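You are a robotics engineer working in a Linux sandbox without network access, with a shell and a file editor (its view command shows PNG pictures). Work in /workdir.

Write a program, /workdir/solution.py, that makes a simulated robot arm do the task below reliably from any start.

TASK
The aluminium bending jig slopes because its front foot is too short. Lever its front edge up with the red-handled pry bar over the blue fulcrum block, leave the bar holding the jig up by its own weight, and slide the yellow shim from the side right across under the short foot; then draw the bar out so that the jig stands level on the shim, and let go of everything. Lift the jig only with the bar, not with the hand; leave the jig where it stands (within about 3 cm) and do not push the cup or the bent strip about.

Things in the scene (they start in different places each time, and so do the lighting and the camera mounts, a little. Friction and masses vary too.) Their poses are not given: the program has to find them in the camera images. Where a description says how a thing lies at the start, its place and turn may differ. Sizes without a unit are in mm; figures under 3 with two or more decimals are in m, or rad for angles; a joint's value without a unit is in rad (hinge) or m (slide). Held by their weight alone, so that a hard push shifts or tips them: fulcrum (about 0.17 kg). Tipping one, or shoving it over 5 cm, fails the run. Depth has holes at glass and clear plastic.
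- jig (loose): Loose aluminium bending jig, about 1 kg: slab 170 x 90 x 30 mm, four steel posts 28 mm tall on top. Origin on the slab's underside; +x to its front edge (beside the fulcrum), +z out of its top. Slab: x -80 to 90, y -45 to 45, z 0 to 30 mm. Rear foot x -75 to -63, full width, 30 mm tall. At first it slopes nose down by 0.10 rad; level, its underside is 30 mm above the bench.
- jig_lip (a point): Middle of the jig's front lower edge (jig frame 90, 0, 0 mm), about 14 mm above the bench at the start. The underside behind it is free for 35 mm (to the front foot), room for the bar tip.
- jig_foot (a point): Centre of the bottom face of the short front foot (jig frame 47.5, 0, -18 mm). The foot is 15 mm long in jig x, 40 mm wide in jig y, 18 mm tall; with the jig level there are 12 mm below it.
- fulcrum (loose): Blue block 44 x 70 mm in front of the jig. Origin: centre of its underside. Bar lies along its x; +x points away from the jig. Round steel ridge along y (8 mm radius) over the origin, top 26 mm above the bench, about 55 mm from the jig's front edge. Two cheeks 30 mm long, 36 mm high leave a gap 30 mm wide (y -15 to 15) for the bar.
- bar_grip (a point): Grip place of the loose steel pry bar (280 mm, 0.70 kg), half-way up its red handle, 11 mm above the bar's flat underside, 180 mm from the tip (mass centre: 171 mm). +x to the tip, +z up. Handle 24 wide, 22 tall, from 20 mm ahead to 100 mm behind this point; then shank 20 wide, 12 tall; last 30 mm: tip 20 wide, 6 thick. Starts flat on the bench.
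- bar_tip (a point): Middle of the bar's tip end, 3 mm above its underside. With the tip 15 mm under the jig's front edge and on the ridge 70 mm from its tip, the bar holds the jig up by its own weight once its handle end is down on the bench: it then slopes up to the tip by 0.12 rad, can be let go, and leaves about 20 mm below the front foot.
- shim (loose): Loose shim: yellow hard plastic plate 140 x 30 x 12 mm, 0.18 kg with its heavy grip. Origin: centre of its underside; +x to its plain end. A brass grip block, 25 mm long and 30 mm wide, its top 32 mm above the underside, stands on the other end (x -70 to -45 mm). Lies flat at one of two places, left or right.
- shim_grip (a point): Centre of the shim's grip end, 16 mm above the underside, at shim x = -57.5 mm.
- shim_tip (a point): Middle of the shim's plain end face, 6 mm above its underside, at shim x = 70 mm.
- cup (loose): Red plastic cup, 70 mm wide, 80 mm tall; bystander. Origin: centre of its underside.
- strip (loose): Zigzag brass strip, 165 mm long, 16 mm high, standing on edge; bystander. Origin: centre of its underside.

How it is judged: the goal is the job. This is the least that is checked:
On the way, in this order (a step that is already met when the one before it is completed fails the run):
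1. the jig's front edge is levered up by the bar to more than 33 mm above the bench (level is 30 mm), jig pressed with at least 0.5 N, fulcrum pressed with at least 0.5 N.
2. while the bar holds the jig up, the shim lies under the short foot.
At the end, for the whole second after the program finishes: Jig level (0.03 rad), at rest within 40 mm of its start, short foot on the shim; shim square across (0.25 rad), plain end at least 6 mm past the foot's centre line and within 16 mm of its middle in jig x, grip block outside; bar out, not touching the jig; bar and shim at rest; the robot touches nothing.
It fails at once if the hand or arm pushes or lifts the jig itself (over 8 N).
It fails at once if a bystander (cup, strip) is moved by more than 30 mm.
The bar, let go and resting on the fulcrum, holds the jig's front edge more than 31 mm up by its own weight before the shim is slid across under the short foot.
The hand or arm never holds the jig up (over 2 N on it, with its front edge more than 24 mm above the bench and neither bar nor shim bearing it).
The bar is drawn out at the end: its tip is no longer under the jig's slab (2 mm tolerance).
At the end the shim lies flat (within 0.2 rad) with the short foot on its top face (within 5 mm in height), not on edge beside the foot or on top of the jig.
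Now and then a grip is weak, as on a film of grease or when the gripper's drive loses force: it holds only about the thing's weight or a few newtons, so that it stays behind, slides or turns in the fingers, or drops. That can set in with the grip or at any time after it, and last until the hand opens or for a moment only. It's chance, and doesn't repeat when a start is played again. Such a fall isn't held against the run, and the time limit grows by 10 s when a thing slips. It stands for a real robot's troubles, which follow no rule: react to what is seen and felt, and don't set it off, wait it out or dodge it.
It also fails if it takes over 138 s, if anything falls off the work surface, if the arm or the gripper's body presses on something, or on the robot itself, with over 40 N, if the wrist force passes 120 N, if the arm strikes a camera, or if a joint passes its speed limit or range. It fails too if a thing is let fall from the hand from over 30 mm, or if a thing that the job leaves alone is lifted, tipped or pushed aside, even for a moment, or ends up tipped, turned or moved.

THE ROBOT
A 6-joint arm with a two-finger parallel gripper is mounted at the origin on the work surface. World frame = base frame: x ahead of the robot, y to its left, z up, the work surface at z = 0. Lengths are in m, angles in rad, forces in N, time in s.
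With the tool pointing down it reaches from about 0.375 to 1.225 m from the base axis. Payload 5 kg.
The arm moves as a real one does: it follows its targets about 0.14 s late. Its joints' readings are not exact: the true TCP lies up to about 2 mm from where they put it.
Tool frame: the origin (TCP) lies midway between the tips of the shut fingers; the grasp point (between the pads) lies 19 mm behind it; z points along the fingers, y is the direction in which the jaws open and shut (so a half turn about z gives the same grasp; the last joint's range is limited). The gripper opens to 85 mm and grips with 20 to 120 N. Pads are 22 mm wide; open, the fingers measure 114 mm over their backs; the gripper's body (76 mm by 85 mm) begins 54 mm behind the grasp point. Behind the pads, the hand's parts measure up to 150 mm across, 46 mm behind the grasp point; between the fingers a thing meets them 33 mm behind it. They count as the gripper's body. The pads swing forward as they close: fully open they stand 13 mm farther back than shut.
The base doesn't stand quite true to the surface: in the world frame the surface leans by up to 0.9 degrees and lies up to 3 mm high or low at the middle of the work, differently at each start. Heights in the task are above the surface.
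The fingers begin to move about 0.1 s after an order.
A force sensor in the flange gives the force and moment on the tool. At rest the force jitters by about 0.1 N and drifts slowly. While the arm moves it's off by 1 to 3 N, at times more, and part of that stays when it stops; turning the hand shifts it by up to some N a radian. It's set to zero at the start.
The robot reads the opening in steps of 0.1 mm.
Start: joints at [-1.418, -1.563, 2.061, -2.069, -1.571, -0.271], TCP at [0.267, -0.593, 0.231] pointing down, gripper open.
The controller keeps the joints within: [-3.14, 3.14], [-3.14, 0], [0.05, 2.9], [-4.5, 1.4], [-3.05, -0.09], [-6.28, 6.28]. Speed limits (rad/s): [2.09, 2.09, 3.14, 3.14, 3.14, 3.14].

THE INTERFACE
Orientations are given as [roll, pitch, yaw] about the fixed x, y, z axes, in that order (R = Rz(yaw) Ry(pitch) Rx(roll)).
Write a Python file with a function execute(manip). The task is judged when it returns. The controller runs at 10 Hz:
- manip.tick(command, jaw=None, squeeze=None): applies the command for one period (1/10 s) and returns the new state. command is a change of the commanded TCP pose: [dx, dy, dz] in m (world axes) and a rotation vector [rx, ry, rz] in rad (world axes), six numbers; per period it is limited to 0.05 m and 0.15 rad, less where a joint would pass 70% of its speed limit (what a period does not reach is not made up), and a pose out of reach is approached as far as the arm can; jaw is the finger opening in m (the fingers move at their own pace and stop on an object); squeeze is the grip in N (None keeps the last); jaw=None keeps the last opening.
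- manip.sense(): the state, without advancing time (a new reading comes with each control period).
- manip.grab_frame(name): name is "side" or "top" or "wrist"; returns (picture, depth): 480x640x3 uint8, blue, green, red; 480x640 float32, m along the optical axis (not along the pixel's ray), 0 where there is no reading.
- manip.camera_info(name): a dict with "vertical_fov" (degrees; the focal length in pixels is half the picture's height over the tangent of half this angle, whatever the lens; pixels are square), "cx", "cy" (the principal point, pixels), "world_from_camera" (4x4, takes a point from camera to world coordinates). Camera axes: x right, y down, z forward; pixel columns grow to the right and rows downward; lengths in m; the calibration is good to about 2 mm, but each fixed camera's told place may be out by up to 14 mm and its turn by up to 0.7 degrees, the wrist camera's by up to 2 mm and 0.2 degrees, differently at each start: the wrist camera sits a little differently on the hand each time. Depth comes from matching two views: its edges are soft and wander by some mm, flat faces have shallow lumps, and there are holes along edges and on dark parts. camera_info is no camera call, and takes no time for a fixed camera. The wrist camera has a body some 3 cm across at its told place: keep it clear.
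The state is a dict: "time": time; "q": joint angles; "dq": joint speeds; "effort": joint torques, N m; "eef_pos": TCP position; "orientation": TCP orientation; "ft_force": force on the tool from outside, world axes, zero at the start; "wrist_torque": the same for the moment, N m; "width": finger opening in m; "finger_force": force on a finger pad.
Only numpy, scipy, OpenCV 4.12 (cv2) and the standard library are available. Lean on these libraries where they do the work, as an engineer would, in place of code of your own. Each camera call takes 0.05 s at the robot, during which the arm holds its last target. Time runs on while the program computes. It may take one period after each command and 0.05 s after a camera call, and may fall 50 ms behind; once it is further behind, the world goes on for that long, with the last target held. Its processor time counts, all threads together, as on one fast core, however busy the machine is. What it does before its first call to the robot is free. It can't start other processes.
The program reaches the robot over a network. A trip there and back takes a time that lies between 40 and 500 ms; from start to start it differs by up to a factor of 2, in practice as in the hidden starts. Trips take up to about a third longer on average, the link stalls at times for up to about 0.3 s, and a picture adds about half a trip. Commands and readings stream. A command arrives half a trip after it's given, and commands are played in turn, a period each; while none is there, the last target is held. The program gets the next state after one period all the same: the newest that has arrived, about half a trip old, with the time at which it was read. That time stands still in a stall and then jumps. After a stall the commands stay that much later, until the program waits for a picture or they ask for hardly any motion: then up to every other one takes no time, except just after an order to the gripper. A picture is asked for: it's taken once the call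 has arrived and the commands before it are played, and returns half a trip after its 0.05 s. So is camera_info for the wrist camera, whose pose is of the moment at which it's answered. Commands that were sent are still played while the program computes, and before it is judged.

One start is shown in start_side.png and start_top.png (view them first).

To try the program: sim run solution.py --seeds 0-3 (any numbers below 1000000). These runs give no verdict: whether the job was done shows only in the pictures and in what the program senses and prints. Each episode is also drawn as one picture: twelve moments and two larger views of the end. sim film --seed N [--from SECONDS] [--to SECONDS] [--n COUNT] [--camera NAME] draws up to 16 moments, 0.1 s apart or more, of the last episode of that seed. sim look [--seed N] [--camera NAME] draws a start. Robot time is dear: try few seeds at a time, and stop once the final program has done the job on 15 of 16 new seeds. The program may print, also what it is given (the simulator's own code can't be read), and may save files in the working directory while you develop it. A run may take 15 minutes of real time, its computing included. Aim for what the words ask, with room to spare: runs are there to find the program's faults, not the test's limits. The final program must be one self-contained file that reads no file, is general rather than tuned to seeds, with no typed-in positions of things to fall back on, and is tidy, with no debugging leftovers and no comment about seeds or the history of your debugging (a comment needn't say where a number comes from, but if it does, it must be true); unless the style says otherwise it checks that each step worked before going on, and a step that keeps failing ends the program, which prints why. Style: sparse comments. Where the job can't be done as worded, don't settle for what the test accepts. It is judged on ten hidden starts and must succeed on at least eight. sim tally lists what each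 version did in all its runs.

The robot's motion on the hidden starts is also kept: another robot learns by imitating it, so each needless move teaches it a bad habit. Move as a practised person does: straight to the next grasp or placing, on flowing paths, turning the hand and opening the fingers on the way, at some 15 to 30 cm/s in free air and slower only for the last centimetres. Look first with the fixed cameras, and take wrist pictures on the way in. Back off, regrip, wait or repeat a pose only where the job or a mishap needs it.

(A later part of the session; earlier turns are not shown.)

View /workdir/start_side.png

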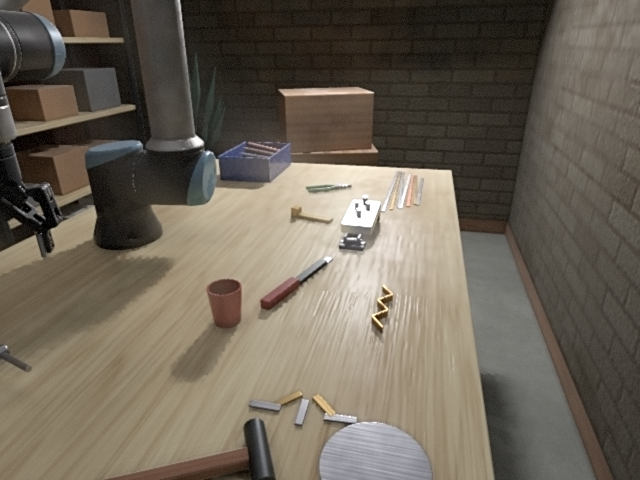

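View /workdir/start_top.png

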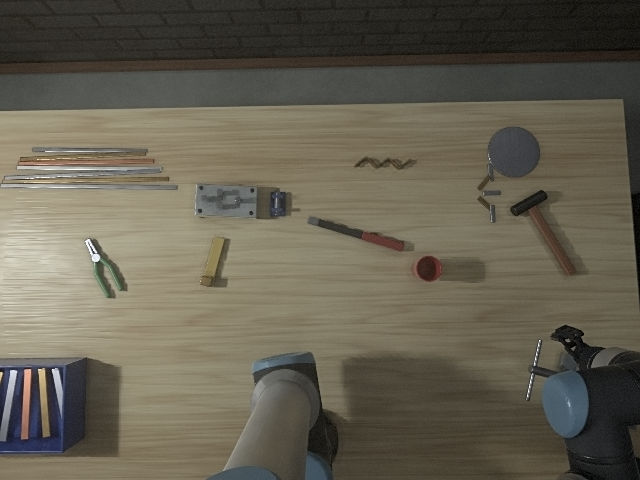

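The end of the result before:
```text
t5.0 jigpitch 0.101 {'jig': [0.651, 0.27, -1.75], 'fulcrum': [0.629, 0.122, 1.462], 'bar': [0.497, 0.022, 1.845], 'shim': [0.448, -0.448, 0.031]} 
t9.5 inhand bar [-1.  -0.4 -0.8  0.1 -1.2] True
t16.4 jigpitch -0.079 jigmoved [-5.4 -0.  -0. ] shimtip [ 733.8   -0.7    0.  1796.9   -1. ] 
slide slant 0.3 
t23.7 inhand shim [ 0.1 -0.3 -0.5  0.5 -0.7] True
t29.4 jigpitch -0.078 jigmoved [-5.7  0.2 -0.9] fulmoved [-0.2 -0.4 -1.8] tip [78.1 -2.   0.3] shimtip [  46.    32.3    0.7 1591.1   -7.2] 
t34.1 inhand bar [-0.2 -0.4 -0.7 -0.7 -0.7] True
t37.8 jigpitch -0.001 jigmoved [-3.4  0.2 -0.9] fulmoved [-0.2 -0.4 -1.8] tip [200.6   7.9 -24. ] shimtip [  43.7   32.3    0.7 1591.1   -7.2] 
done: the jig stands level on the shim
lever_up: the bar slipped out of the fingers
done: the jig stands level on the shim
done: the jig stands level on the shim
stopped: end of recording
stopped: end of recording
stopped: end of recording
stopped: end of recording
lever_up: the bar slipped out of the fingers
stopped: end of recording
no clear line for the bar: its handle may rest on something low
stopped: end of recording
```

```bash
cd /workdir; time (seq 100 259 | xargs -P4 -I{} sim look --seed {} --camera top >/dev/null); cat > lay.py <<'E'
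import cv2,numpy as np
R=[]
for s in range(100,260):
    im=cv2.imread('pics/look_%d.png'%s); 
    if im is None: continue
    b,g,r=cv2.split(cv2.GaussianBlur(im,(0,0),.8).astype(float)); roi=np.zeros(b.shape,bool); roi[140:325,115:480]=1
    def blobs(m,a):
        n,l,st,c=cv2.connectedComponentsWithStats(m.astype(np.uint8)); return [np.argwhere(l==k)[:,::-1].astype(np.float32) for k in np.argsort(-st[:,4]) if k and st[k,4]>a]
    try:
        f=np.vstack(blobs(roi&(b>1.25*r),10)); fc=cv2.minAreaRect(f)[0]
        cup=[p for p in blobs(roi&(r>1.7*g),200) if min(cv2.minAreaRect(p)[1])>18][0]; cc=np.array(cv2.minAreaRect(cup)[0])
        m=roi&(b>.88*r)&(b<1.2*r); m[:,int(fc[0])-9:]=0; m[:,:int(fc[0])-90]=0; m[:int(fc[1])-45]=0; m[int(fc[1])+26:]=0
        j=blobs(cv2.morphologyEx(m.astype(np.uint8),cv2.MORPH_OPEN,np.ones((9,9))),500)[0]; jc,sz,an=cv2.minAreaRect(j)
    except Exception: print('skip',s); continue
    an=np.radians((an+45)%90-45); u=np.array([np.cos(an),np.sin(an)]); n=np.array([-u[1],u[0]])
    d=(cc-fc)*2.75; R.append((s,d@u,d@n))
R=np.array(R)
a=R[R[:,1]>0]; k=np.hypot(np.maximum(a[:,1]-210,0),a[:,2]); print('cup vs handle',np.c_[a,k][np.argsort(k)[:6]].round())
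a=R[R[:,1]<0]; k=np.hypot(a[:,1]+97,np.maximum(abs(a[:,2])-200,0)); print('cup vs shim way',np.c_[a,k][np.argsort(k)[:6]].round())
E
python3 lay.py | tr '\n' ' ' | sed 's/cup vs/\n&/g'
```

```text
skip 110 skip 112 skip 119 skip 127 skip 132 skip 135 skip 139 skip 158 skip 166 
cup vs handle [[152. 238.  69.  74.]  [154. 241. 108. 112.]  [151. 343.  -2. 133.]  [165. 186. 154. 154.]  [143. 338.  98. 161.]  [162. 375.  14. 165.]] 
cup vs shim way [[ 145. -205.  118.  108.]  [ 121. -256.  140.  159.]  [ 168. -260.  149.  163.]  [ 126. -261.  139.  164.]  [ 129. -262.  112.  165.]  [ 141. -265.  161.  168.]] 

real	1m7.954s
user	0m4.362s
sys	0m1.028s
[ WARN:0@1.194] global loadsave.cpp:275 findDecoder imread_('pics/look_173.png'): can't open/read file: check file path/integrity
[ WARN:0@1.194] global loadsave.cpp:275 findDecoder imread_('pics/look_174.png'): can't open/read file: check file path/integrity
[ WARN:0@1.194] global loadsave.cpp:275 findDecoder imread_('pics/look_175.png'): can't open/read file: check file path/integrity
[ WARN:0@1.194] global loadsave.cpp:275 findDecoder imread_('pics/look_176.png'): can't open/read file: check file path/integrity
[ WARN:0@1.194] global loadsave.cpp:275 findDecoder imread_('pics/look_177.png'): can't open/read file: check file path/integrity
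[ WARN:0@1.194] global loadsave.cpp:275 findDecoder imread_('pics/look_178.png'): can't open/read file: check file path/integrity
[ WARN:0@1.194] global loadsave.cpp:275 findDecoder imread_('pics/look_179.png'): can't open/read file: check file path/integrity
[ WARN:0@1.194] global loadsave.cpp:275 findDecoder imread_('pics/look_180.png'): can't open/read file: check file path/integrity
[ WARN:0@1.194] global loadsave.cpp:275 findDecoder imread_('pics/look_181.png'): can't open/read file: check file path/integrity
[ WARN:0@1.194] global loadsave.cpp:275 findDecoder imread_('pics/look_182.png'): can't open/read file: check file path/integrity
[ WARN:0@1.194] global loadsave.cpp:275 findDecoder imread_('pics/look_183.png'): can't open/read file: check file path/integrity
[ WARN:0@1.194] global loadsave.cpp:275 findDecoder imread_('pics/look_184.png'): can't open/read file: check file path/integrity
[ WARN:0@1.194] global loadsave.cpp:275 findDecoder imread_('pics/look_185.png'): can't open/read file: check file path/integrity
[ WARN:0@1.194] global loadsave.cpp:275 findDecoder imread_('pics/look_186.png'): can't open/read file: check file path/integrity
[ WARN:0@1.194] global loadsave.cpp:275 findDecoder imread_('pics/look_187.png'): can't open/read file: check file path/integrity
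[ WARN:0@1.194] global loadsave.cpp:275 findDecoder imread_('pics/look_188.png'): can't open/read file: check file path/integrity
[ WARN:0@1.194] global loadsave.cpp:275 findDecoder imread_('pics/look_189.png'): can't open/read file: check file path/integrity
[ WARN:0@1.194] global loadsave.cpp:275 findDecoder imread_('pics/look_190.png'): can't open/read file: check file path/integrity
[ WARN:0@1.194] global loadsave.cpp:275 findDecoder imread_('pics/look_191.png'): can't open/read file: check file path/integrity
[ WARN:0@1.194] global loadsave.cpp:275 findDecoder imread_('pics/look_192.png'): can't open/read file: check file path/integrity
[ WARN:0@1.194] global loadsave.cpp:275 findDecoder imread_('pics/look_193.png'): can't open/read file: check file path/integrity
[ WARN:0@1.194] global loadsave.cpp:275 findDecoder imread_('pics/look_194.png'): can't open/read file: check file path/integrity
[ WARN:0@1.194] global loadsave.cpp:275 findDecoder imread_('pics/look_195.png'): can't open/read file: check file path/integrity
[ WARN:0@1.194] global loadsave.cpp:275 findDecoder imread_('pics/look_196.png'): can't open/read file: check file path/integrity
[ WARN:0@1.194] global loadsave.cpp:275 findDecoder imread_('pics/look_197.png'): can't open/read file: check file path/integrity
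[ WARN:0@1.194] global loadsave.cpp:275 findDecoder imread_('pics/look_198.png'): can't open/read file: check file path/integrity
[ WARN:0@1.194] global loadsave.cpp:275 findDecoder imread_('pics/look_199.png'): can't open/read file: check file path/integrity
[ WARN:0@1.194] global loadsave.cpp:275 findDecoder imread_('pics/look_200.png'): can't open/read file: check file path/integrity
[ WARN:0@1.194] global loadsave.cpp:275 findDecoder imread_('pics/look_201.png'): can't open/read file: check file path/integrity
[ WARN:0@1.194] global loadsave.cpp:275 findDecoder imread_('pics/look_202.png'): can't open/read file: check file path/integrity
[ WARN:0@1.194] global loadsave.cpp:275 findDecoder imread_('pics/look_203.png'): can't open/read file: check file path/integrity
[ WARN:0@1.194] global loadsave.cpp:275 findDecoder imread_('pics/look_204.png'): can't open/read file: check file path/integrity
[ WARN:0@1.194] global loadsave.cpp:275 findDecoder imread_('pics/look_205.png'): can't open/read file: check file path/integrity
[ WARN:0@1.194] global loadsave.cpp:275 findDecoder imread_('pics/look_206.png'): can't open/read file: check file path/integrity
[ WARN:0@1.194] global loadsave.cpp:275 findDecoder imread_('pics/look_207.png'): can't open/read file: check file path/integrity
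[ WARN:0@1.194] global loadsave.cpp:275 findDecoder imread_('pics/look_208.png'): can't open/read file: check file path/integrity
[ WARN:0@1.194] global loadsave.cpp:275 findDecoder imread_('pics/look_209.png'): can't open/read file: check file path/integrity
[ WARN:0@1.194] global loadsave.cpp:275 findDecoder imread_('pics/look_210.png'): can't open/read file: check file path/integrity
[ WARN:0@1.194] global loadsave.cpp:275 findDecoder imread_('pics/look_211.png'): can't open/read file: check file path/integrity
[ WARN:0@1.194] global loadsave.cpp:275 findDecoder imread_('pics/look_212.png'): can't open/read file: check file path/integrity
[ WARN:0@1.194] global loadsave.cpp:275 findDecoder imread_('pics/look_213.png'): can't open/read file: check file path/integrity
[ WARN:0@1.194] global loadsave.cpp:275 findDecoder imread_('pics/look_214.png'): can't open/read file: check file path/integrity
[ WARN:0@1.194] global loadsave.cpp:275 findDecoder imread_('pics/look_215.png'): can't open/read file: check file path/integrity
[ WARN:0@1.194] global loadsave.cpp:275 findDecoder imread_('pics/look_216.png'): can't open/read file: check file path/integrity
[ WARN:0@1.194] global loadsave.cpp:275 findDecoder imread_('pics/look_217.png'): can't open/read file: check file path/integrity
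[ WARN:0@1.194] global loadsave.cpp:275 findDecoder imread_('pics/look_218.png'): can't open/read file: check file path/integrity
[ WARN:0@1.194] global loadsave.cpp:275 findDecoder imread_('pics/look_219.png'): can't open/read file: check file path/integrity
[ WARN:0@1.194] global loadsave.cpp:275 findDecoder imread_('pics/look_220.png'): can't open/read file: check file path/integrity
[ WARN:0@1.194] global loadsave.cpp:275 findDecoder imread_('pics/look_221.png'): can't open/read file: check file path/integrity
[ WARN:0@1.194] global loadsave.cpp:275 findDecoder imread_('pics/look_222.png'): can't open/read file: check file path/integrity
[ WARN:0@1.194] global loadsave.cpp:275 findDecoder imread_('pics/look_223.png'): can't open/read file: check file path/integrity
[ WARN:0@1.194] global loadsave.cpp:275 findDecoder imread_('pics/look_224.png'): can't open/read file: check file path/integrity
[ WARN:0@1.194] global loadsave.cpp:275 findDecoder imread_('pics/look_225.png'): can't open/read file: check file path/integrity
[ WARN:0@1.194] global loadsave.cpp:275 findDecoder imread_('pics/look_226.png'): can't open/read file: check file path/integrity
[ WARN:0@1.194] global loadsave.cpp:275 findDecoder imread_('pics/look_227.png'): can't open/read file: check file path/integrity
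[ WARN:0@1.194] global loadsave.cpp:275 findDecoder imread_('pics/look_228.png'): can't open/read file: check file path/integrity
[ WARN:0@1.194] global loadsave.cpp:275 findDecoder imread_('pics/look_229.png'): can't open/read file: check file path/integrity
[ WARN:0@1.194] global loadsave.cpp:275 findDecoder imread_('pics/look_230.png'): can't open/read file: check file path/integrity
[ WARN:0@1.194] global loadsave.cpp:275 findDecoder imread_('pics/look_231.png'): can't open/read file: check file path/integrity
[ WARN:0@1.194] global loadsave.cpp:275 findDecoder imread_('pics/look_232.png'): can't open/read file: check file path/integrity
[ WARN:0@1.194] global loadsave.cpp:275 findDecoder imread_('pics/look_233.png'): can't open/read file: check file path/integrity
[ WARN:0@1.194] global loadsave.cpp:275 findDecoder imread_('pics/look_234.png'): can't open/read file: check file path/integrity
[ WARN:0@1.194] global loadsave.cpp:275 findDecoder imread_('pics/look_235.png'): can't open/read file: check file path/integrity
[ WARN:0@1.194] global loadsave.cpp:275 findDecoder imread_('pics/look_236.png'): can't open/read file: check file path/integrity
[ WARN:0@1.194] global loadsave.cpp:275 findDecoder imread_('pics/look_237.png'): can't open/read file: check file path/integrity
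[ WARN:0@1.194] global loadsave.cpp:275 findDecoder imread_('pics/look_238.png'): can't open/read file: check file path/integrity
[ WARN:0@1.194] global loadsave.cpp:275 findDecoder imread_('pics/look_239.png'): can't open/read file: check file path/integrity
[ WARN:0@1.194] global loadsave.cpp:275 findDecoder imread_('pics/look_240.png'): can't open/read file: check file path/integrity
[ WARN:0@1.194] global loadsave.cpp:275 findDecoder imread_('pics/look_241.png'): can't open/read file: check file path/integrity
[ WARN:0@1.194] global loadsave.cpp:275 findDecoder imread_('pics/look_242.png'): can't open/read file: check file path/integrity
[ WARN:0@1.194] global loadsave.cpp:275 findDecoder imread_('pics/look_243.png'): can't open/read file: check file path/integrity
[ WARN:0@1.194] global loadsave.cpp:275 findDecoder imread_('pics/look_244.png'): can't open/read file: check file path/integrity
[ WARN:0@1.195] global loadsave.cpp:275 findDecoder imread_('pics/look_245.png'): can't open/read file: check file path/integrity
[ WARN:0@1.195] global loadsave.cpp:275 findDecoder imread_('pics/look_246.png'): can't open/read file: check file path/integrity
[ WARN:0@1.195] global loadsave.cpp:275 findDecoder imread_('pics/look_247.png'): can't open/read file: check file path/integrity
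[ WARN:0@1.195] global loadsave.cpp:275 findDecoder imread_('pics/look_248.png'): can't open/read file: check file path/integrity
[ WARN:0@1.195] global loadsave.cpp:275 findDecoder imread_('pics/look_249.png'): can't open/read file: check file path/integrity
[ WARN:0@1.195] global loadsave.cpp:275 findDecoder imread_('pics/look_250.png'): can't open/read file: check file path/integrity
[ WARN:0@1.195] global loadsave.cpp:275 findDecoder imread_('pics/look_251.png'): can't open/read file: check file path/integrity
[ WARN:0@1.195] global loadsave.cpp:275 findDecoder imread_('pics/look_252.png'): can't open/read file: check file path/integrity
[ WARN:0@1.195] global loadsave.cpp:275 findDecoder imread_('pics/look_253.png'): can't open/read file: check file path/integrity
[ WARN:0@1.195] global loadsave.cpp:275 findDecoder imread_('pics/look_254.png'): can't open/read file: check file path/integrity
[ WARN:0@1.195] global loadsave.cpp:275 findDecoder imread_('pics/look_255.png'): can't open/read file: check file path/integrity
[ WARN:0@1.195] global loadsave.cpp:275 findDecoder imread_('pics/look_256.png'): can't open/read file: check file path/integrity
[ WARN:0@1.195] global loadsave.cpp:275 findDecoder imread_('pics/look_257.png'): can't open/read file: check file path/integrity
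[ WARN:0@1.195] global loadsave.cpp:275 findDecoder imread_('pics/look_258.png'): can't open/read file: check file path/integrity
[ WARN:0@1.195] global loadsave.cpp:275 findDecoder imread_('pics/look_259.png'): can't open/read file: check file path/integrity
```

```bash
cd /workdir; (sim run dev.py --seeds 152,145,13 2>&1) | cut -c1-190
```

```bash
cd /workdir; sed -n '/^class Arm/,$p' solution.py
```

```text
seed 152: ran (49.4 s, 0.69 s of it while the program computed)
  peaks (forces smoothed over 0.04 s; joint_speed as a share of its limit): {'wrist_N': 7.61, 'joint_speed': 0.47}
  printed:
    t4.8 jigpitch 0.107 {'jig': [0.706, 0.018, -1.61], 'fulcrum': [0.698, -0.126, 1.503], 'bar': [0.421, -0.159, 1.406], 'shim': [0.449, 0.318, -0.097]} 
    t11.0 inhand bar [-0.4 -0.3 -1.2  2.8 -1.4] True
    t18.4 jigpitch -0.071 jigmoved [-5.3  0.   0. ] shimtip [-276.6 -200.4   -0.  1497.5    1.4] 
    t23.9 inhand shim [ -2.2  -0.2 -12.9  -1.9   1.3] False
    t25.6 inhand shim [ -2.3  -0.3 -12.8  -2.3   2.2] False
    slide_shim: the grip on the shim did not hold
    t28.9 jigpitch -0.075 jigmoved [-5.5  0.   0. ] shimtip [  49.1  -74.4   -0.  1570.4    0.5] 
    t33.1 inhand shim [ 0.1 -0.  -0.5  0.3  0.6] True
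    t38.8 jigpitch -0.073 jigmoved [-5.9 -0.5 -1.4] fulmoved [-0.   0.1 43.4] tip [77.6 -0.5  0.5] shimtip [  45.5   31.3   -0.  1592.5    0.6] 
    t43.6 inhand bar [-0.4 -0.3 -1.2 -1.1 -0.3] True
    t47.3 jigpitch 0.002 jigmoved [-3.6 -0.5 -1.4] fulmoved [-0.   0.1 43.4] tip [200.5  -3.6 -23.2] shimtip [  43.2   31.3   -0.  1592.5    0.6] 
    done: the jig stands level on the shim
    /workdir/data/r_27180.pkl
seed 145: ran (38.84 s, 0.54 s of it while the program computed)
  peaks (forces smoothed over 0.04 s; joint_speed as a share of its limit): {'wrist_N': 9.73, 'joint_speed': 0.49}
  printed:
    t4.6 jigpitch 0.102 {'jig': [0.685, 0.045, -1.675], 'fulcrum': [0.664, -0.096, 1.442], 'bar': [0.55, -0.151, 1.316], 'shim': [0.502, 0.443, -0.166]} 
    t9.3 inhand bar [ 0.5 -0.1 -0.9  7.  -0.9] True
    t16.8 jigpitch -0.077 jigmoved [-5.4 -0.   0. ] shimtip [-368.3 -156.1   -0.1 1523.6    1.6] 
    t22.8 inhand shim [ 0.7  0.3 -0.7  1.  -1.2] True
    t28.4 jigpitch -0.070 jigmoved [-5.4 -0.5  9.3] fulmoved [ -0.1  -0.2 -11.3] tip [77.8 -5.9  0.3] shimtip [  52.3   31.5   -0.3 1551.5    2.4] 
    t33.1 inhand bar [ 0.8  0.3 -0.9 -3.7 -1. ] True
    t36.7 jigpitch -0.003 jigmoved [-3.4 -0.4  9.3] fulmoved [ -0.1  -0.2 -11.3] tip [201.3 -10.  -24.6] shimtip [  50.3   31.5   -0.3 1551.5    2.4] 
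    done: the jig stands level on the shim
    /workdir/data/r_25178.pkl
seed 13: ran (39.88 s, 0.65 s of it while the program computed)
  peaks (forces smoothed over 0.04 s; joint_speed as a share of its limit): {'wrist_N': 7.53, 'joint_speed': 0.52}
  printed:
    t5.0 jigpitch 0.101 {'jig': [0.651, 0.27, -1.75], 'fulcrum': [0.629, 0.123, 1.456], 'bar': [0.497, 0.022, 1.846], 'shim': [0.448, -0.448, 0.031]} 
    t9.4 inhand bar [-0.6 -0.4 -0.9 -0.2 -1.2] True
    t16.3 jigpitch -0.077 jigmoved [-5.4  0.   0. ] shimtip [ 733.8   -1.     0.1 1792.3   -0.7] 
    slide slant 0.3 
    t23.4 inhand shim [-0.  -0.5 -0.5  4.   0.5] True
    t29.2 jigpitch -0.077 jigmoved [-5.7  0.   2.5] fulmoved [-0.5 -0.4  3.3] tip [78.3 -2.   0.4] shimtip [  46.    32.3    0.7 1587.4   -6.9] 
    t34.0 inhand bar [-0.1 -0.4 -0.7 -1.8 -0.4] True
    t37.7 jigpitch 0.001 jigmoved [-3.4  0.   2.5] fulmoved [-0.5 -0.4  3.3] tip [200.9   6.6 -23.5] shimtip [  43.6   32.3    0.7 1587.4   -6.9] 
    done: the jig stands level on the shim
    /workdir/data/r_26179.pkl
seed 13 drawn, picture: /workdir/pics/film_28_13.png
seed 145 drawn, picture: /workdir/pics/film_28_145.png
seed 152 drawn, picture: /workdir/pics/film_28_152.png
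3 run
```

```text
class Arm:
    def __init__(self, manip):
        self.manip = manip
        info = manip.camera_info("wrist")
        self.state = manip.sense()
        self.bench = np.eye(4)
        self.target = self.measured()
        self.lens = Lens(info)
        self.mount = inv(self.target) @ info["world_from_camera"]
        self.held = None
        self.in_hand = None
        self.last_held = None

    def measured(self):
        return pose(*self.state["eef_pos"], *self.state["orientation"][::-1]) @ pose(roll=np.pi)

    @property
    def hand(self):
        return inv(self.bench) @ self.target

    def tick(self, target, jaw=None):
        turn = Rotation.from_matrix(target[:3, :3] @ self.target[:3, :3].T).as_rotvec()
        self.state = self.manip.tick(np.r_[target[:3, 3] - self.target[:3, 3], turn], jaw=jaw, squeeze=SQUEEZE)
        self.target = target
        self.feel_grip()

    def feel_grip(self):
        if self.held and self.state["width"] < WIDTH[self.held] - 0.007:
            raise Mishap(f"the {self.held} slipped out of the fingers")
        if self.held and self.state["finger_force"] > 1:
            self.last_held = inv(self.bench) @ self.measured() @ self.in_hand

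    def grip_changed(self, before):
        force, width = (abs(self.state[key] - before[key]) for key in ("finger_force", "width"))
        return force > 3 or width > 0.00025

    def hold(self, periods, jaw=None):
        for _ in range(periods):
            self.tick(self.target, jaw)

    def move(self, legs, jaw=None, guard=True, watch=False):
        """Flow through (hand pose, speed) legs, with rounded corners, a soft start and a soft stop.

        Returns the number of legs done: with watch, it stops early on feeling the grip change.
        """
        knots, times = [unpose(self.hand)], [0.0]
        wound = self.state["q"][0] - self.state["q"][5]
        knots[0][3] = wound + wrap(knots[0][3] - wound)
        for T, speed in legs:
            knot = unpose(T)
            nearest = knots[-1][3] + wrap(knot[3] - knots[-1][3])
            if abs(nearest) < MAX_YAW:
                knot[3] = nearest
            shift, turn = norm(knot[:3] - knots[-1][:3]), norm(knot[3:] - knots[-1][3:])
            times.append(times[-1] + max(shift / speed, 0.1 * turn / speed, turn / TURN_RATE, 1e-3))
            knots.append(knot)
        clock = np.arange(-0.2, times[-1] + 0.32, 0.02)
        path = np.stack([np.interp(clock, times, column) for column in np.transpose(knots)], 1)
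        path = uniform_filter1d(path, 21, axis=0, mode="nearest")
        before = self.state
        for now, knot in [*zip(clock[5:-7:5], path[5:-7:5]), (times[-1], knots[-1])]:
            self.tick(self.bench @ pose(*knot), jaw)
            if guard and norm(self.state["ft_force"] - before["ft_force"]) > 30:
                raise Mishap("the hand met a hard resistance")
            if watch and self.grip_changed(before):
                return int(np.searchsorted(times[1:-1], now))
        return len(legs)

    def carry(self, legs, watch=False):
        """As move, for (pose of the held thing, speed) legs; returns the legs that are left."""
        return legs[self.move([(T @ inv(self.in_hand), speed) for T, speed in legs], watch=watch):]

    def grasp(self, name, T):
        grip = T @ pose(*GRIP[name])
        self.move([(grip @ pose(z=0.055), FAST), (grip @ pose(z=0.020), 1.5 * NEAR), (grip, NEAR)], OPEN)
        self.hold(5, jaw=0.0)
        self.held, self.in_hand, self.last_held = name, inv(grip) @ T, T

    def release(self):
        self.held = None
        self.hold(1)
        self.hold(3, jaw=OPEN)

    def view(self):
        self.hold(4)
        frame = self.manip.grab_frame("wrist")
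        self.state = self.manip.sense()
        self.feel_grip()
        if np.abs(self.measured() - self.target).max() > 0.01 and norm(self.state["dq"]) < 0.02:
            self.target = self.measured()
        view = View(frame, self.lens, inv(self.bench) @ self.measured() @ self.mount)
        self.bench = self.bench @ view.levelling
        x, y, z = cv2.split(cv2.transform(view.local, self.mount[:3]))
        own = (abs(x) < 0.045) & (z > -0.004)
        if self.held:
            own = (own & (z > 0.042)) | (own & (abs(x) < 0.016) & (abs(y) > WIDTH[self.held] / 2 + 0.002))
        view.hide(own)
        return view

    def travel(self, goal):
        """Take the empty hand to a pose in free air, rising clear of the work first."""
        here, legs = self.hand, [(goal, FAST)]
        if here[2, 3] < 0.1:
            lift = here @ pose(z=0.04)
            way = (goal - here)[:2, 3]
            legs[:0] = [(lift, 1.5 * NEAR)]
            if norm(way) > 0.05:
                legs[1:1] = [(pose(*0.12 * way, max(0.125 - lift[2, 3], 0)) @ lift, FAST)]
        self.move(legs, OPEN, guard=False)

    def glance(self, grip, height, sights):
        """Go above the grip, the hand tipped no more than it takes to get the sights into the picture."""
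        x, y, _, yaw = unpose(grip)[:4]
        for pitch in np.arange(0, -0.61, -0.05):
            T = pose(x, y, height, yaw, pitch)
            if self.lens.project(apply(inv(T @ self.mount), sights))[:, 1].min() > 12:
                break
        self.travel(T)


class Scene:
    """Poses of the four working things, and a height map of everything else."""

    def __init__(self, arm):
        self.arm = arm
        info = arm.manip.camera_info("top")
        self.top_lens, self.top_camera = Lens(info), info["world_from_camera"]
        self.poses = {}
        for _ in range(3):
            view = self.top_view()
            for name in [name for name in BOXES if name not in self.poses]:
                T = view.locate(name, self.poses)
                if T is not None:
                    self.poses[name] = T
            if len(self.poses) == len(BOXES):
                break
        else:
            raise Failure("not found: " + ", ".join(set(BOXES) - set(self.poses)))
        self.survey = view.cloud[view.valid]
        self.clutter = self.find_clutter(view)
        self.registered = False

    def __getitem__(self, name):
        return self.poses[name]

    def others(self, name):
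        return {other: T for other, T in self.poses.items() if other != name}

    def top_view(self):
        view = View(self.arm.manip.grab_frame("top"), self.top_lens, self.top_camera)
        view.hide(view.cloud[..., 2] > 0.12)
        return view

    def find_clutter(self, view):
        valid = view.valid.astype(np.float32)
        z = cv2.GaussianBlur(view.cloud[..., 2] * valid, (0, 0), 0.8) / (cv2.GaussianBlur(valid, (0, 0), 0.8) + 1e-6)
        crest = cv2.morphologyEx(z, cv2.MORPH_TOPHAT, disc(3))
        known = cv2.dilate(height_map(np.vstack([apply(T, TOPS[n]) for n, T in self.poses.items()])), disc(5))
        raised = view.valid & (z > 0.003) & (known[cells(view.cloud)] == 0)
        _, labels, stats, _ = cv2.connectedComponentsWithStats(raised.astype(np.uint8))
        distinct = np.bincount(labels[raised & ((crest > 0.004) | (z > 0.008))], minlength=len(stats))
        points = view.cloud[((stats[:, cv2.CC_STAT_AREA] >= 12) & (distinct >= 5))[labels]]
        # The thin strip reads too low in depth.
        points[:, 2] = np.maximum(points[:, 2], STRIP_HEIGHT)
        return points

    def register(self, view, names):
        """Shift what the top camera saw into line with the first wrist picture."""
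        reach = 9
        seen = height_map(view.cloud[::2, ::2][view.valid[::2, ::2]], -1)[reach:-reach, reach:-reach]
        cost = cv2.matchTemplate(height_map(self.survey), seen.clip(0), cv2.TM_SQDIFF,
                                 mask=(seen > -1).astype(np.float32))
        self.shift(CELL * (reach - np.array(np.unravel_index(cost.argmin(), cost.shape))))
        fits = {name: view.fit(name, self[name], self.others(name)) for name in names}
        fits = {name: T for name, T in fits.items() if view.misfit(name, T, self.others(name)) < MISFIT}
        if not fits:
            raise Failure("the wrist camera does not see what the top camera saw")
        self.shift(np.mean([(T - self[name])[:2, 3] for name, T in fits.items()], 0))
        self.poses.update(fits)
        self.registered = True
        return [name for name in names if name not in fits]

    def shift(self, offset):
        T = pose(*offset)
        self.top_camera = T @ self.top_camera
        self.clutter, self.survey = apply(T, self.clutter), apply(T, self.survey)
        self.poses = {name: T @ P for name, P in self.poses.items()}

    def update(self, view, names, resolution=0.0):
        """Refit the named things, and return those that this view does not show.

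        A shift below the view's resolution leaves the earlier estimate in place.
        """
        missing = []
        for name in names:
            T = view.locate(name, self.others(name), self[name])
            if T is None:
                missing.append(name)
                continue
            old = tilted(self[name], unpose(T)[4]) if name == "jig" else self[name]
            shift = norm(apply(T, TOPS[name]) - apply(old, TOPS[name]), axis=1).mean()
            self.poses[name] = old if shift < resolution else T
        return missing

    def observe(self, names):
        view = self.arm.view()
        missing = self.update(view, names) if self.registered else self.register(view, names)
        return self.update(self.top_view(), missing, resolution=0.005) if missing else []

    def ground(self, without, margin):
        things = [apply(T, TOPS[name]) for name, T in self.poses.items() if name not in without]
        return cv2.dilate(height_map(np.vstack([self.clutter, *things])), disc(round(margin / CELL)))

    def free_place(self, name, near, keep_clear=()):
        """The pose nearest to the given one at which the thing lies on bare bench."""
        ground = self.ground([name], 0.020)
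        bench = height_map(self.survey[self.survey[:, 2] > -0.01], -1) > -1
        bench = cv2.erode(cv2.morphologyEx(bench.astype(np.uint8), cv2.MORPH_CLOSE, disc(5)), disc(5))
        ground[bench == 0] = 1
        for points in keep_clear:
            ground = np.maximum(ground, cv2.dilate(height_map(points + [0, 0, 0.03]), disc(7)))
        shifts = np.array(list(product(np.arange(-0.2, 0.21, 0.0125), np.arange(-0.2, 0.21, 0.0125), [0])))
        options = []
        for turn in (0, -0.2, 0.2, -0.4, 0.4):
            T = flat(near) @ pose(yaw=turn)
            points = apply(T, UNDERSIDES[name]) + shifts[:, None]
            free = (ground[cells(points)] <= points[..., 2] + 1e-6).all(1)
            free &= norm(T[:2, 3] + shifts[:, :2], axis=1) > 0.42
            if free.any():
                shift = shifts[free][norm(shifts[free], axis=1).argmin()]
                options.append((norm(shift) + 0.1 * abs(turn), pose(*shift) @ T))
        if not options:
            raise Failure(f"no free place for the {name}")
        return min(options, key=lambda option: option[0])[1]

    def route(self, name, start, goal):
        """A low, short way to carry a thing level: a via pose, at the height that clears everything."""
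        ground = self.ground([name], 0.012)
        a, b = unpose(flat(start)), unpose(flat(goal))
        b[3] = a[3] + wrap(b[3] - a[3])
        outline = UNDERSIDES[name] @ [1, 1j, 0]
        options = []
        for share, back in [(0.5, 0), *product((0.15, 0.5, 0.85), np.arange(0.025, 0.18, 0.025))]:
            via = a + share * (b - a)
            via[:2] -= back * np.array([np.cos(via[3]), np.sin(via[3])])
            path = np.vstack([np.linspace(a, via, 14), np.linspace(via, b, 14)])
            swept = (path[:, 0] + 1j * path[:, 1])[:, None] + np.exp(1j * path[:, 3])[:, None] * outline
            under = ground[cells(np.dstack([swept.real, swept.imag]))]
            via[2] = max((under - UNDERSIDES[name][:, 2]).max() + 0.014, 0.022)
            options.append((norm((via - a)[:2]) + norm((b - via)[:2]) + 5 * via[2], via))
        return pose(*min(options, key=lambda option: option[0])[1])


class Lever:
    """Poses of the bar along a line over the ridge; x runs from the ridge towards the jig."""

    def __init__(self, scene, heading):
        self.frame = pose(*scene["fulcrum"][:2, 3], 0, heading)
        lip, edge = apply(inv(self.frame), apply(scene["jig"], [LIP, np.add(LIP, (0, 1, 0))]))
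        self.gap = lip[0] - lip[1] * (edge - lip)[0] / (edge - lip)[1]
        self.off_centre = lip[1]
        self.entry_pitch = self.pitch_over_ridge(self.gap + BITE, 0.002, 0.001)
        self.reach = np.sqrt((self.gap + BITE) ** 2 + (RIDGE_Z - 0.002) ** 2 - (RIDGE_R + 0.001) ** 2)

    @staticmethod
    def pitch_over_ridge(x, z, lift):
        return np.arctan2(RIDGE_Z - z, x) + np.arcsin((RIDGE_R + lift) / np.hypot(x, RIDGE_Z - z))

    def tip_at(self, x, z, pitch):
        return self.frame @ pose(x, 0, z, 0, pitch) @ pose(-TIP)

    def entering(self, depth, z, lift):
        return self.tip_at(self.gap + depth, z, self.pitch_over_ridge(self.gap + depth, z, lift))

    def rolled(self, pitch, lift=0.0):
        reach = self.reach + RIDGE_R * (self.entry_pitch - pitch)
        return self.frame @ pose(z=RIDGE_Z, pitch=pitch) @ pose(reach - TIP, 0, RIDGE_R + lift)

    def behind_ridge(self):
        """What comes down towards the bench: the handle and the fingers on it."""
        points = apply(self.rolled(-0.125), UNDERSIDES["bar"])
        return points[UNDERSIDES["bar"][:, 0] < 0.04]

    def blocked(self, ground):
        points = self.behind_ridge()
        return bool((ground[cells(points)] > points[:, 2].clip(0) + 0.001).any())

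    def rest_pitch(self, ground):
        points = UNDERSIDES["bar"][UNDERSIDES["bar"][:, 0] < 0.04]
        for pitch in np.arange(-0.14, 0.1, 0.003):
            under = apply(self.rolled(pitch), points)
            if (under[:, 2] > ground[cells(under)] + 0.001).all():
                break
        return pitch


class Slide:
    """Poses of the shim on its way under the foot; it enters at a slant and squares up as it goes."""

    def __init__(self, foot, slant):
        self.foot, self.slant = foot, slant

    def tip_at(self, x, z):
        return self.foot @ pose(x, 0, z, np.interp(x, [-0.044, SHIM_PAST - 0.008], [self.slant, 0])) @ pose(-0.070)


class Job:
    def __init__(self, manip):
        self.arm = Arm(manip)
        self.scene = Scene(self.arm)

    def foot_gap(self):
        return apply(self.scene["jig"], FOOT)[2]

    def foot_frame(self):
        """On the bench under the short foot; x is the way in for the shim, from the side it lies on."""
        jig = self.scene["jig"]
        side = np.sign(jig[:2, 1] @ self.scene["shim"][:2, 0])
        return pose(*apply(jig, FOOT)[:2], 0, unpose(jig)[3] + side * np.pi / 2)

    def shim_tip(self):
        return unpose(inv(self.foot_frame()) @ self.scene["shim"] @ pose(0.070))

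    def shim_under_jig(self):
        x, y = self.shim_tip()[:2]
        return -0.062 < x < 0.075 and abs(y) < 0.030

    def shim_seated(self):
        x, y, _, yaw, pitch, _ = self.shim_tip()
        return 0.020 < x < 0.060 and abs(y) < 0.011 and abs(yaw) < 0.15 and abs(pitch) < 0.1 and self.foot_gap() > 0.008

    def bar_clearance(self):
        points = apply(inv(self.scene["jig"]) @ self.scene["bar"], TOPS["bar"])[:, :2]
        return np.max(abs(points - [0.005, 0]) - [0.085, 0.045], axis=1).min()

    def plan_lever(self, without=("bar",)):
        """The straightest line through the cheeks on which the handle comes down clear, if any."""
        fulcrum, jig = self.scene["fulcrum"], self.scene["jig"]
        heading = unpose(fulcrum)[3] + np.pi * (fulcrum[:2, 0] @ jig[:2, 0] > 0)
        levers = [(Lever(self.scene, heading + skew), skew) for skew in np.linspace(-0.14, 0.14, 15)]
        levers = [lever for lever, _ in sorted(levers, key=lambda k: abs(k[1]) + 3 * abs(k[0].off_centre))]
        for margin in (0.016, 0.008):
            ground = self.scene.ground([*without, "jig", "fulcrum"], margin)
            for lever in levers:
                if not lever.blocked(ground):
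                    return lever, True
        return levers[0], False

    def shim_in_the_way(self):
        if self.plan_lever()[1]:
            return False
        shim = cv2.dilate(height_map(apply(self.scene["shim"], TOPS["shim"])), disc(3))
        return self.plan_lever(("bar", "shim"))[0].blocked(shim)

    def next_step(self):
        if self.shim_seated():
            return self.draw_out if self.bar_clearance() < 0.008 else self.finish
        if self.foot_gap() > 0.0145:
            return self.slide_shim
        return self.move_shim_aside if self.shim_in_the_way() else self.lever_up

    def look_for(self, step):
        """Go to above the step's grip, and from there check the last step and locate the next."""
        arm, scene = self.arm, self.scene
        names = {self.lever_up: ["bar", "fulcrum", "jig"] + ["shim"] * bool(self.shim_under_jig()),
                 self.move_shim_aside: ["shim"],
                 self.slide_shim: ["shim", "jig"]}.get(step, ["bar", "jig", "shim", "fulcrum"])
        if step == self.finish:
            arm.travel(flat(arm.hand, max(arm.hand[2, 3], 0.13)))
            self.observe(names)
            return
        target = names[0]
        for _ in range(2):
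            grip = scene[target] @ pose(*GRIP[target])
            if target == "shim":
                arm.glance(grip, 0.15, apply(scene["shim"], [(0.08, 0, 0)]))
            else:
                arm.glance(grip, 0.18, apply(scene["jig"], [(0.02, -0.045, 0.03), (0.02, 0.045, 0.03)]))
            self.observe(names)
            if norm(apply(scene[target], GRIP[target]) - grip[:3, 3]) < 0.045:
                break

    def observe(self, names):
        for name in self.scene.observe(names):
            x, y = self.scene[name][:2, 3]
            self.arm.travel(pose(x, y, 0.28, unpose(self.arm.hand)[3], -0.15))
            if self.scene.observe([name]):
                raise Failure(f"lost sight of the {name}")

    def check_in_hand(self):
        """Measure how the thing sits in the fingers; false if the grip is weak or has slipped too far."""
        arm, name = self.arm, self.arm.held
        before = arm.state
        view = arm.view()
        if arm.grip_changed(before):
            view = arm.view()
        hand, others = inv(arm.bench) @ arm.measured(), self.scene.others(name)
        for droop in (0, 0.25, -0.25, 0.5):
            T = view.fit(name, hand @ pose(pitch=droop) @ arm.in_hand, others)
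            if view.misfit(name, T, others) < MISFIT:
                break
        else:
            return False
        arm.in_hand = inv(hand) @ T
        x, _, z, _, pitch, _ = unpose(arm.in_hand @ pose(*GRIP[name]))
        firm = arm.state["finger_force"] > SQUEEZE / 2
        return firm and abs(x) < 0.015 and z > -0.009 and abs(pitch) < (0.2 if name == "bar" else 0.1)

    def carry_exactly(self, legs):
        """Follow the legs, measuring again whenever the thing is felt to shift in the fingers."""
        for _ in range(ATTEMPTS):
            legs = self.arm.carry(legs, watch=True)
            if not legs:
                return
            print(f"the {self.arm.held} shifted in the fingers")
            self.check_in_hand()
        self.arm.carry(legs)

    def transfer(self, start, goal):
        via = self.scene.route(self.arm.held, start, goal)
        legs = [(via, CARRY), (pose(z=max(via[2, 3] - goal[2, 3], 0)) @ goal, CARRY)]
        if start[2, 3] < via[2, 3] - 0.002:
            legs.insert(0, (flat(start, via[2, 3]), 1.2 * NEAR))
        return legs

    def put_down(self, legs, place):
        arm, name = self.arm, self.arm.held
        arm.carry(legs)
        # A thing that has slid down in the fingers would otherwise be rammed into the bench.
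        self.check_in_hand()
        rest = pose(z=0.0015) @ place
        rest[2, 3] += max(0.004 - apply(rest @ inv(arm.in_hand), [(-0.011, 0, 0), (0.011, 0, 0)])[:, 2].min(), 0)
        self.carry_exactly([(pose(z=0.010) @ rest, NEAR), (rest, 0.8 * CREEP)])
        arm.release()
        self.scene.poses[name] = place

    def put_down_to_regrip(self):
        name = self.arm.held
        here = self.arm.hand @ self.arm.in_hand
        place = self.scene.free_place(name, here)
        self.put_down(self.transfer(here, place), place)
        raise Mishap(f"the grip on the {name} did not hold")

    def free_bar(self):
        """Legs that lower the jig, if the held bar bears it, and draw the tip out from under it."""
        bar = self.scene["bar"]
        if self.bar_clearance() > 0.010:
            return []
        axis = pose(*self.scene["fulcrum"][:2, 3], RIDGE_Z, unpose(bar)[3])
        x, y, _, _, pitch, _ = unpose(inv(axis) @ bar)
        legs = []
        if abs(y) < 0.012 and x < -0.04:
            for turn in np.linspace(0, max(0.13 - pitch, 0), 5)[1:]:
                legs.append((axis @ pose(pitch=turn) @ inv(axis) @ bar @ pose(-RIDGE_R * turn), 1.3 * CREEP))
            bar = legs[-1][0]
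        legs.append((bar @ pose(-0.012, 0, 0.002), CREEP))
        bar = bar @ pose(min(self.bar_clearance(), 0) - 0.020, 0, 0.005)
        legs.append((bar, NEAR))
        legs.append((flat(bar @ pose(-0.035), max(bar[2, 3], 0.050)), 1.3 * NEAR))
        return legs

    def move_shim_aside(self):
        scene = self.scene
        lever = self.plan_lever(("bar", "shim"))[0]
        bar_grip = apply(scene["bar"], UNDERSIDES["bar"])
        place = scene.free_place("shim", scene["shim"], [lever.behind_ridge(), bar_grip[bar_grip[:, 2] < 0.03]])
        self.arm.grasp("shim", scene["shim"])
        self.put_down(self.transfer(scene["shim"], place), place)

    def lever_up(self):
        arm, scene = self.arm, self.scene
        lever, clear = self.plan_lever()
        rest = lever.rest_pitch(scene.ground(["bar", "jig", "fulcrum"], 0.004))
        if rest > -0.03 or not 0.035 < lever.gap < 0.080 or abs(lever.off_centre) > 0.036:
            raise Failure("the bar has no room to hold the jig up over the fulcrum")
        if not clear:
            print("no clear line for the bar: its handle may rest on something low")
        arm.grasp("bar", scene["bar"])
        legs = self.free_bar()
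        hover = lever.tip_at(lever.gap - 0.032, 0.046, 0.2)
        legs += self.transfer(legs[-1][0] if legs else scene["bar"], hover)
        arm.carry([*legs, (hover, NEAR)])
        if not self.check_in_hand():
            self.put_down_to_regrip()
        legs = [(lever.entering(-0.014, 0.014, 0.007), NEAR), (lever.entering(-0.006, 0.004, 0.003), 1.3 * CREEP),
                (lever.entering(0.006, 0.0025, 0.002), CREEP), (lever.entering(BITE, 0.002, 0.001), 0.6 * CREEP)]
        for pitch in np.linspace(lever.entry_pitch, rest, 9)[1:]:
            legs.append((lever.rolled(pitch), CREEP))
        self.carry_exactly(legs)
        arm.release()
        scene.poses["bar"] = lever.rolled(rest)
        scene.poses["jig"] = tilted(scene["jig"], (0.030 - apply(scene["bar"], (TIP, 0, 0.006))[2]) / 0.152)

    def plan_slide(self):
        """The side and the slant at which shim and hand get in past whatever stands near the jig."""
        near = self.foot_frame()
        for foot, margin in ((near, 0.012), (near, 0.004), (near @ pose(yaw=np.pi), 0.008)):
            ground = self.scene.ground(["shim", "jig", "bar"], margin)
            for slant in (0, 0.15, -0.15, 0.3, -0.3, 0.45, -0.45):
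                slide = Slide(foot, slant)
                path = [slide.tip_at(x, 0) for x in np.linspace(SHIM_START, SHIM_PAST, 9)]
                points = np.vstack([apply(T, UNDERSIDES["shim"]) for T in path])
                if (ground[cells(points)] <= points[:, 2] + 1e-6).all():
                    return slide
        raise Failure("no room beside the jig to slide the shim in")

    def slide_shim(self):
        arm, shim = self.arm, self.scene["shim"]
        lift = np.clip((self.foot_gap() - 0.012) / 3, 0.0015, 0.0025)
        started = self.shim_under_jig()
        slide = Slide(self.foot_frame(), 0) if started else self.plan_slide()
        arm.grasp("shim", shim)
        if started:
            arm.carry([(flat(shim, lift), CREEP)])
            legs = [(slide.tip_at(min(self.shim_tip()[0], SHIM_PAST - 0.008), lift), CREEP)]
            self.check_in_hand()
        else:
            arm.carry(self.transfer(shim, slide.tip_at(SHIM_START, 0)))
            legs = [(slide.tip_at(-0.060, lift + 0.004), NEAR), (slide.tip_at(-0.044, lift), NEAR)]
            if not self.check_in_hand():
                self.put_down_to_regrip()
        legs += [(slide.tip_at(SHIM_PAST - 0.008, lift), 0.8 * NEAR), (slide.tip_at(SHIM_PAST, 0.0013), CREEP)]
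        self.carry_exactly(legs)
        arm.release()
        self.scene.poses["shim"] = slide.tip_at(SHIM_PAST, 0)

    def draw_out(self):
        arm, scene = self.arm, self.scene
        legs = self.free_bar()
        out = legs[-1][0]
        place = scene.free_place("bar", out @ pose(-0.05))
        arm.grasp("bar", scene["bar"])
        self.put_down(legs + self.transfer(out, place), place)
        scene.poses["jig"] = tilted(scene["jig"], 0)

    def finish(self):
        pitch = unpose(self.scene["jig"])[4]
        if abs(pitch) > 0.025:
            raise Failure(f"the jig still slopes by {pitch:.3f} rad")
        print("done: the jig stands level on the shim")

    def run(self):
        tries = Counter()
        step = None
        while step != self.finish:
            step = self.next_step()
            tries[step] += 1
            if tries[step] > ATTEMPTS:
                raise Failure(f"{step.__name__} keeps failing")
            self.look_for(step)
            if self.next_step() != step:
                print(f"not ready for {step.__name__}: next comes {self.next_step().__name__}")
                step = None
                continue
            try:
                step()
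            except Mishap as mishap:
                print(f"{step.__name__}: {mishap}")
                self.let_go()

    def let_go(self):
        arm, name = self.arm, self.arm.held
        if name:
            self.scene.poses[name] = flat(arm.last_held)
            arm.release()


def execute(manip):
    try:
        Job(manip).run()
    except Failure as failure:
        print("stopped:", failure)
```

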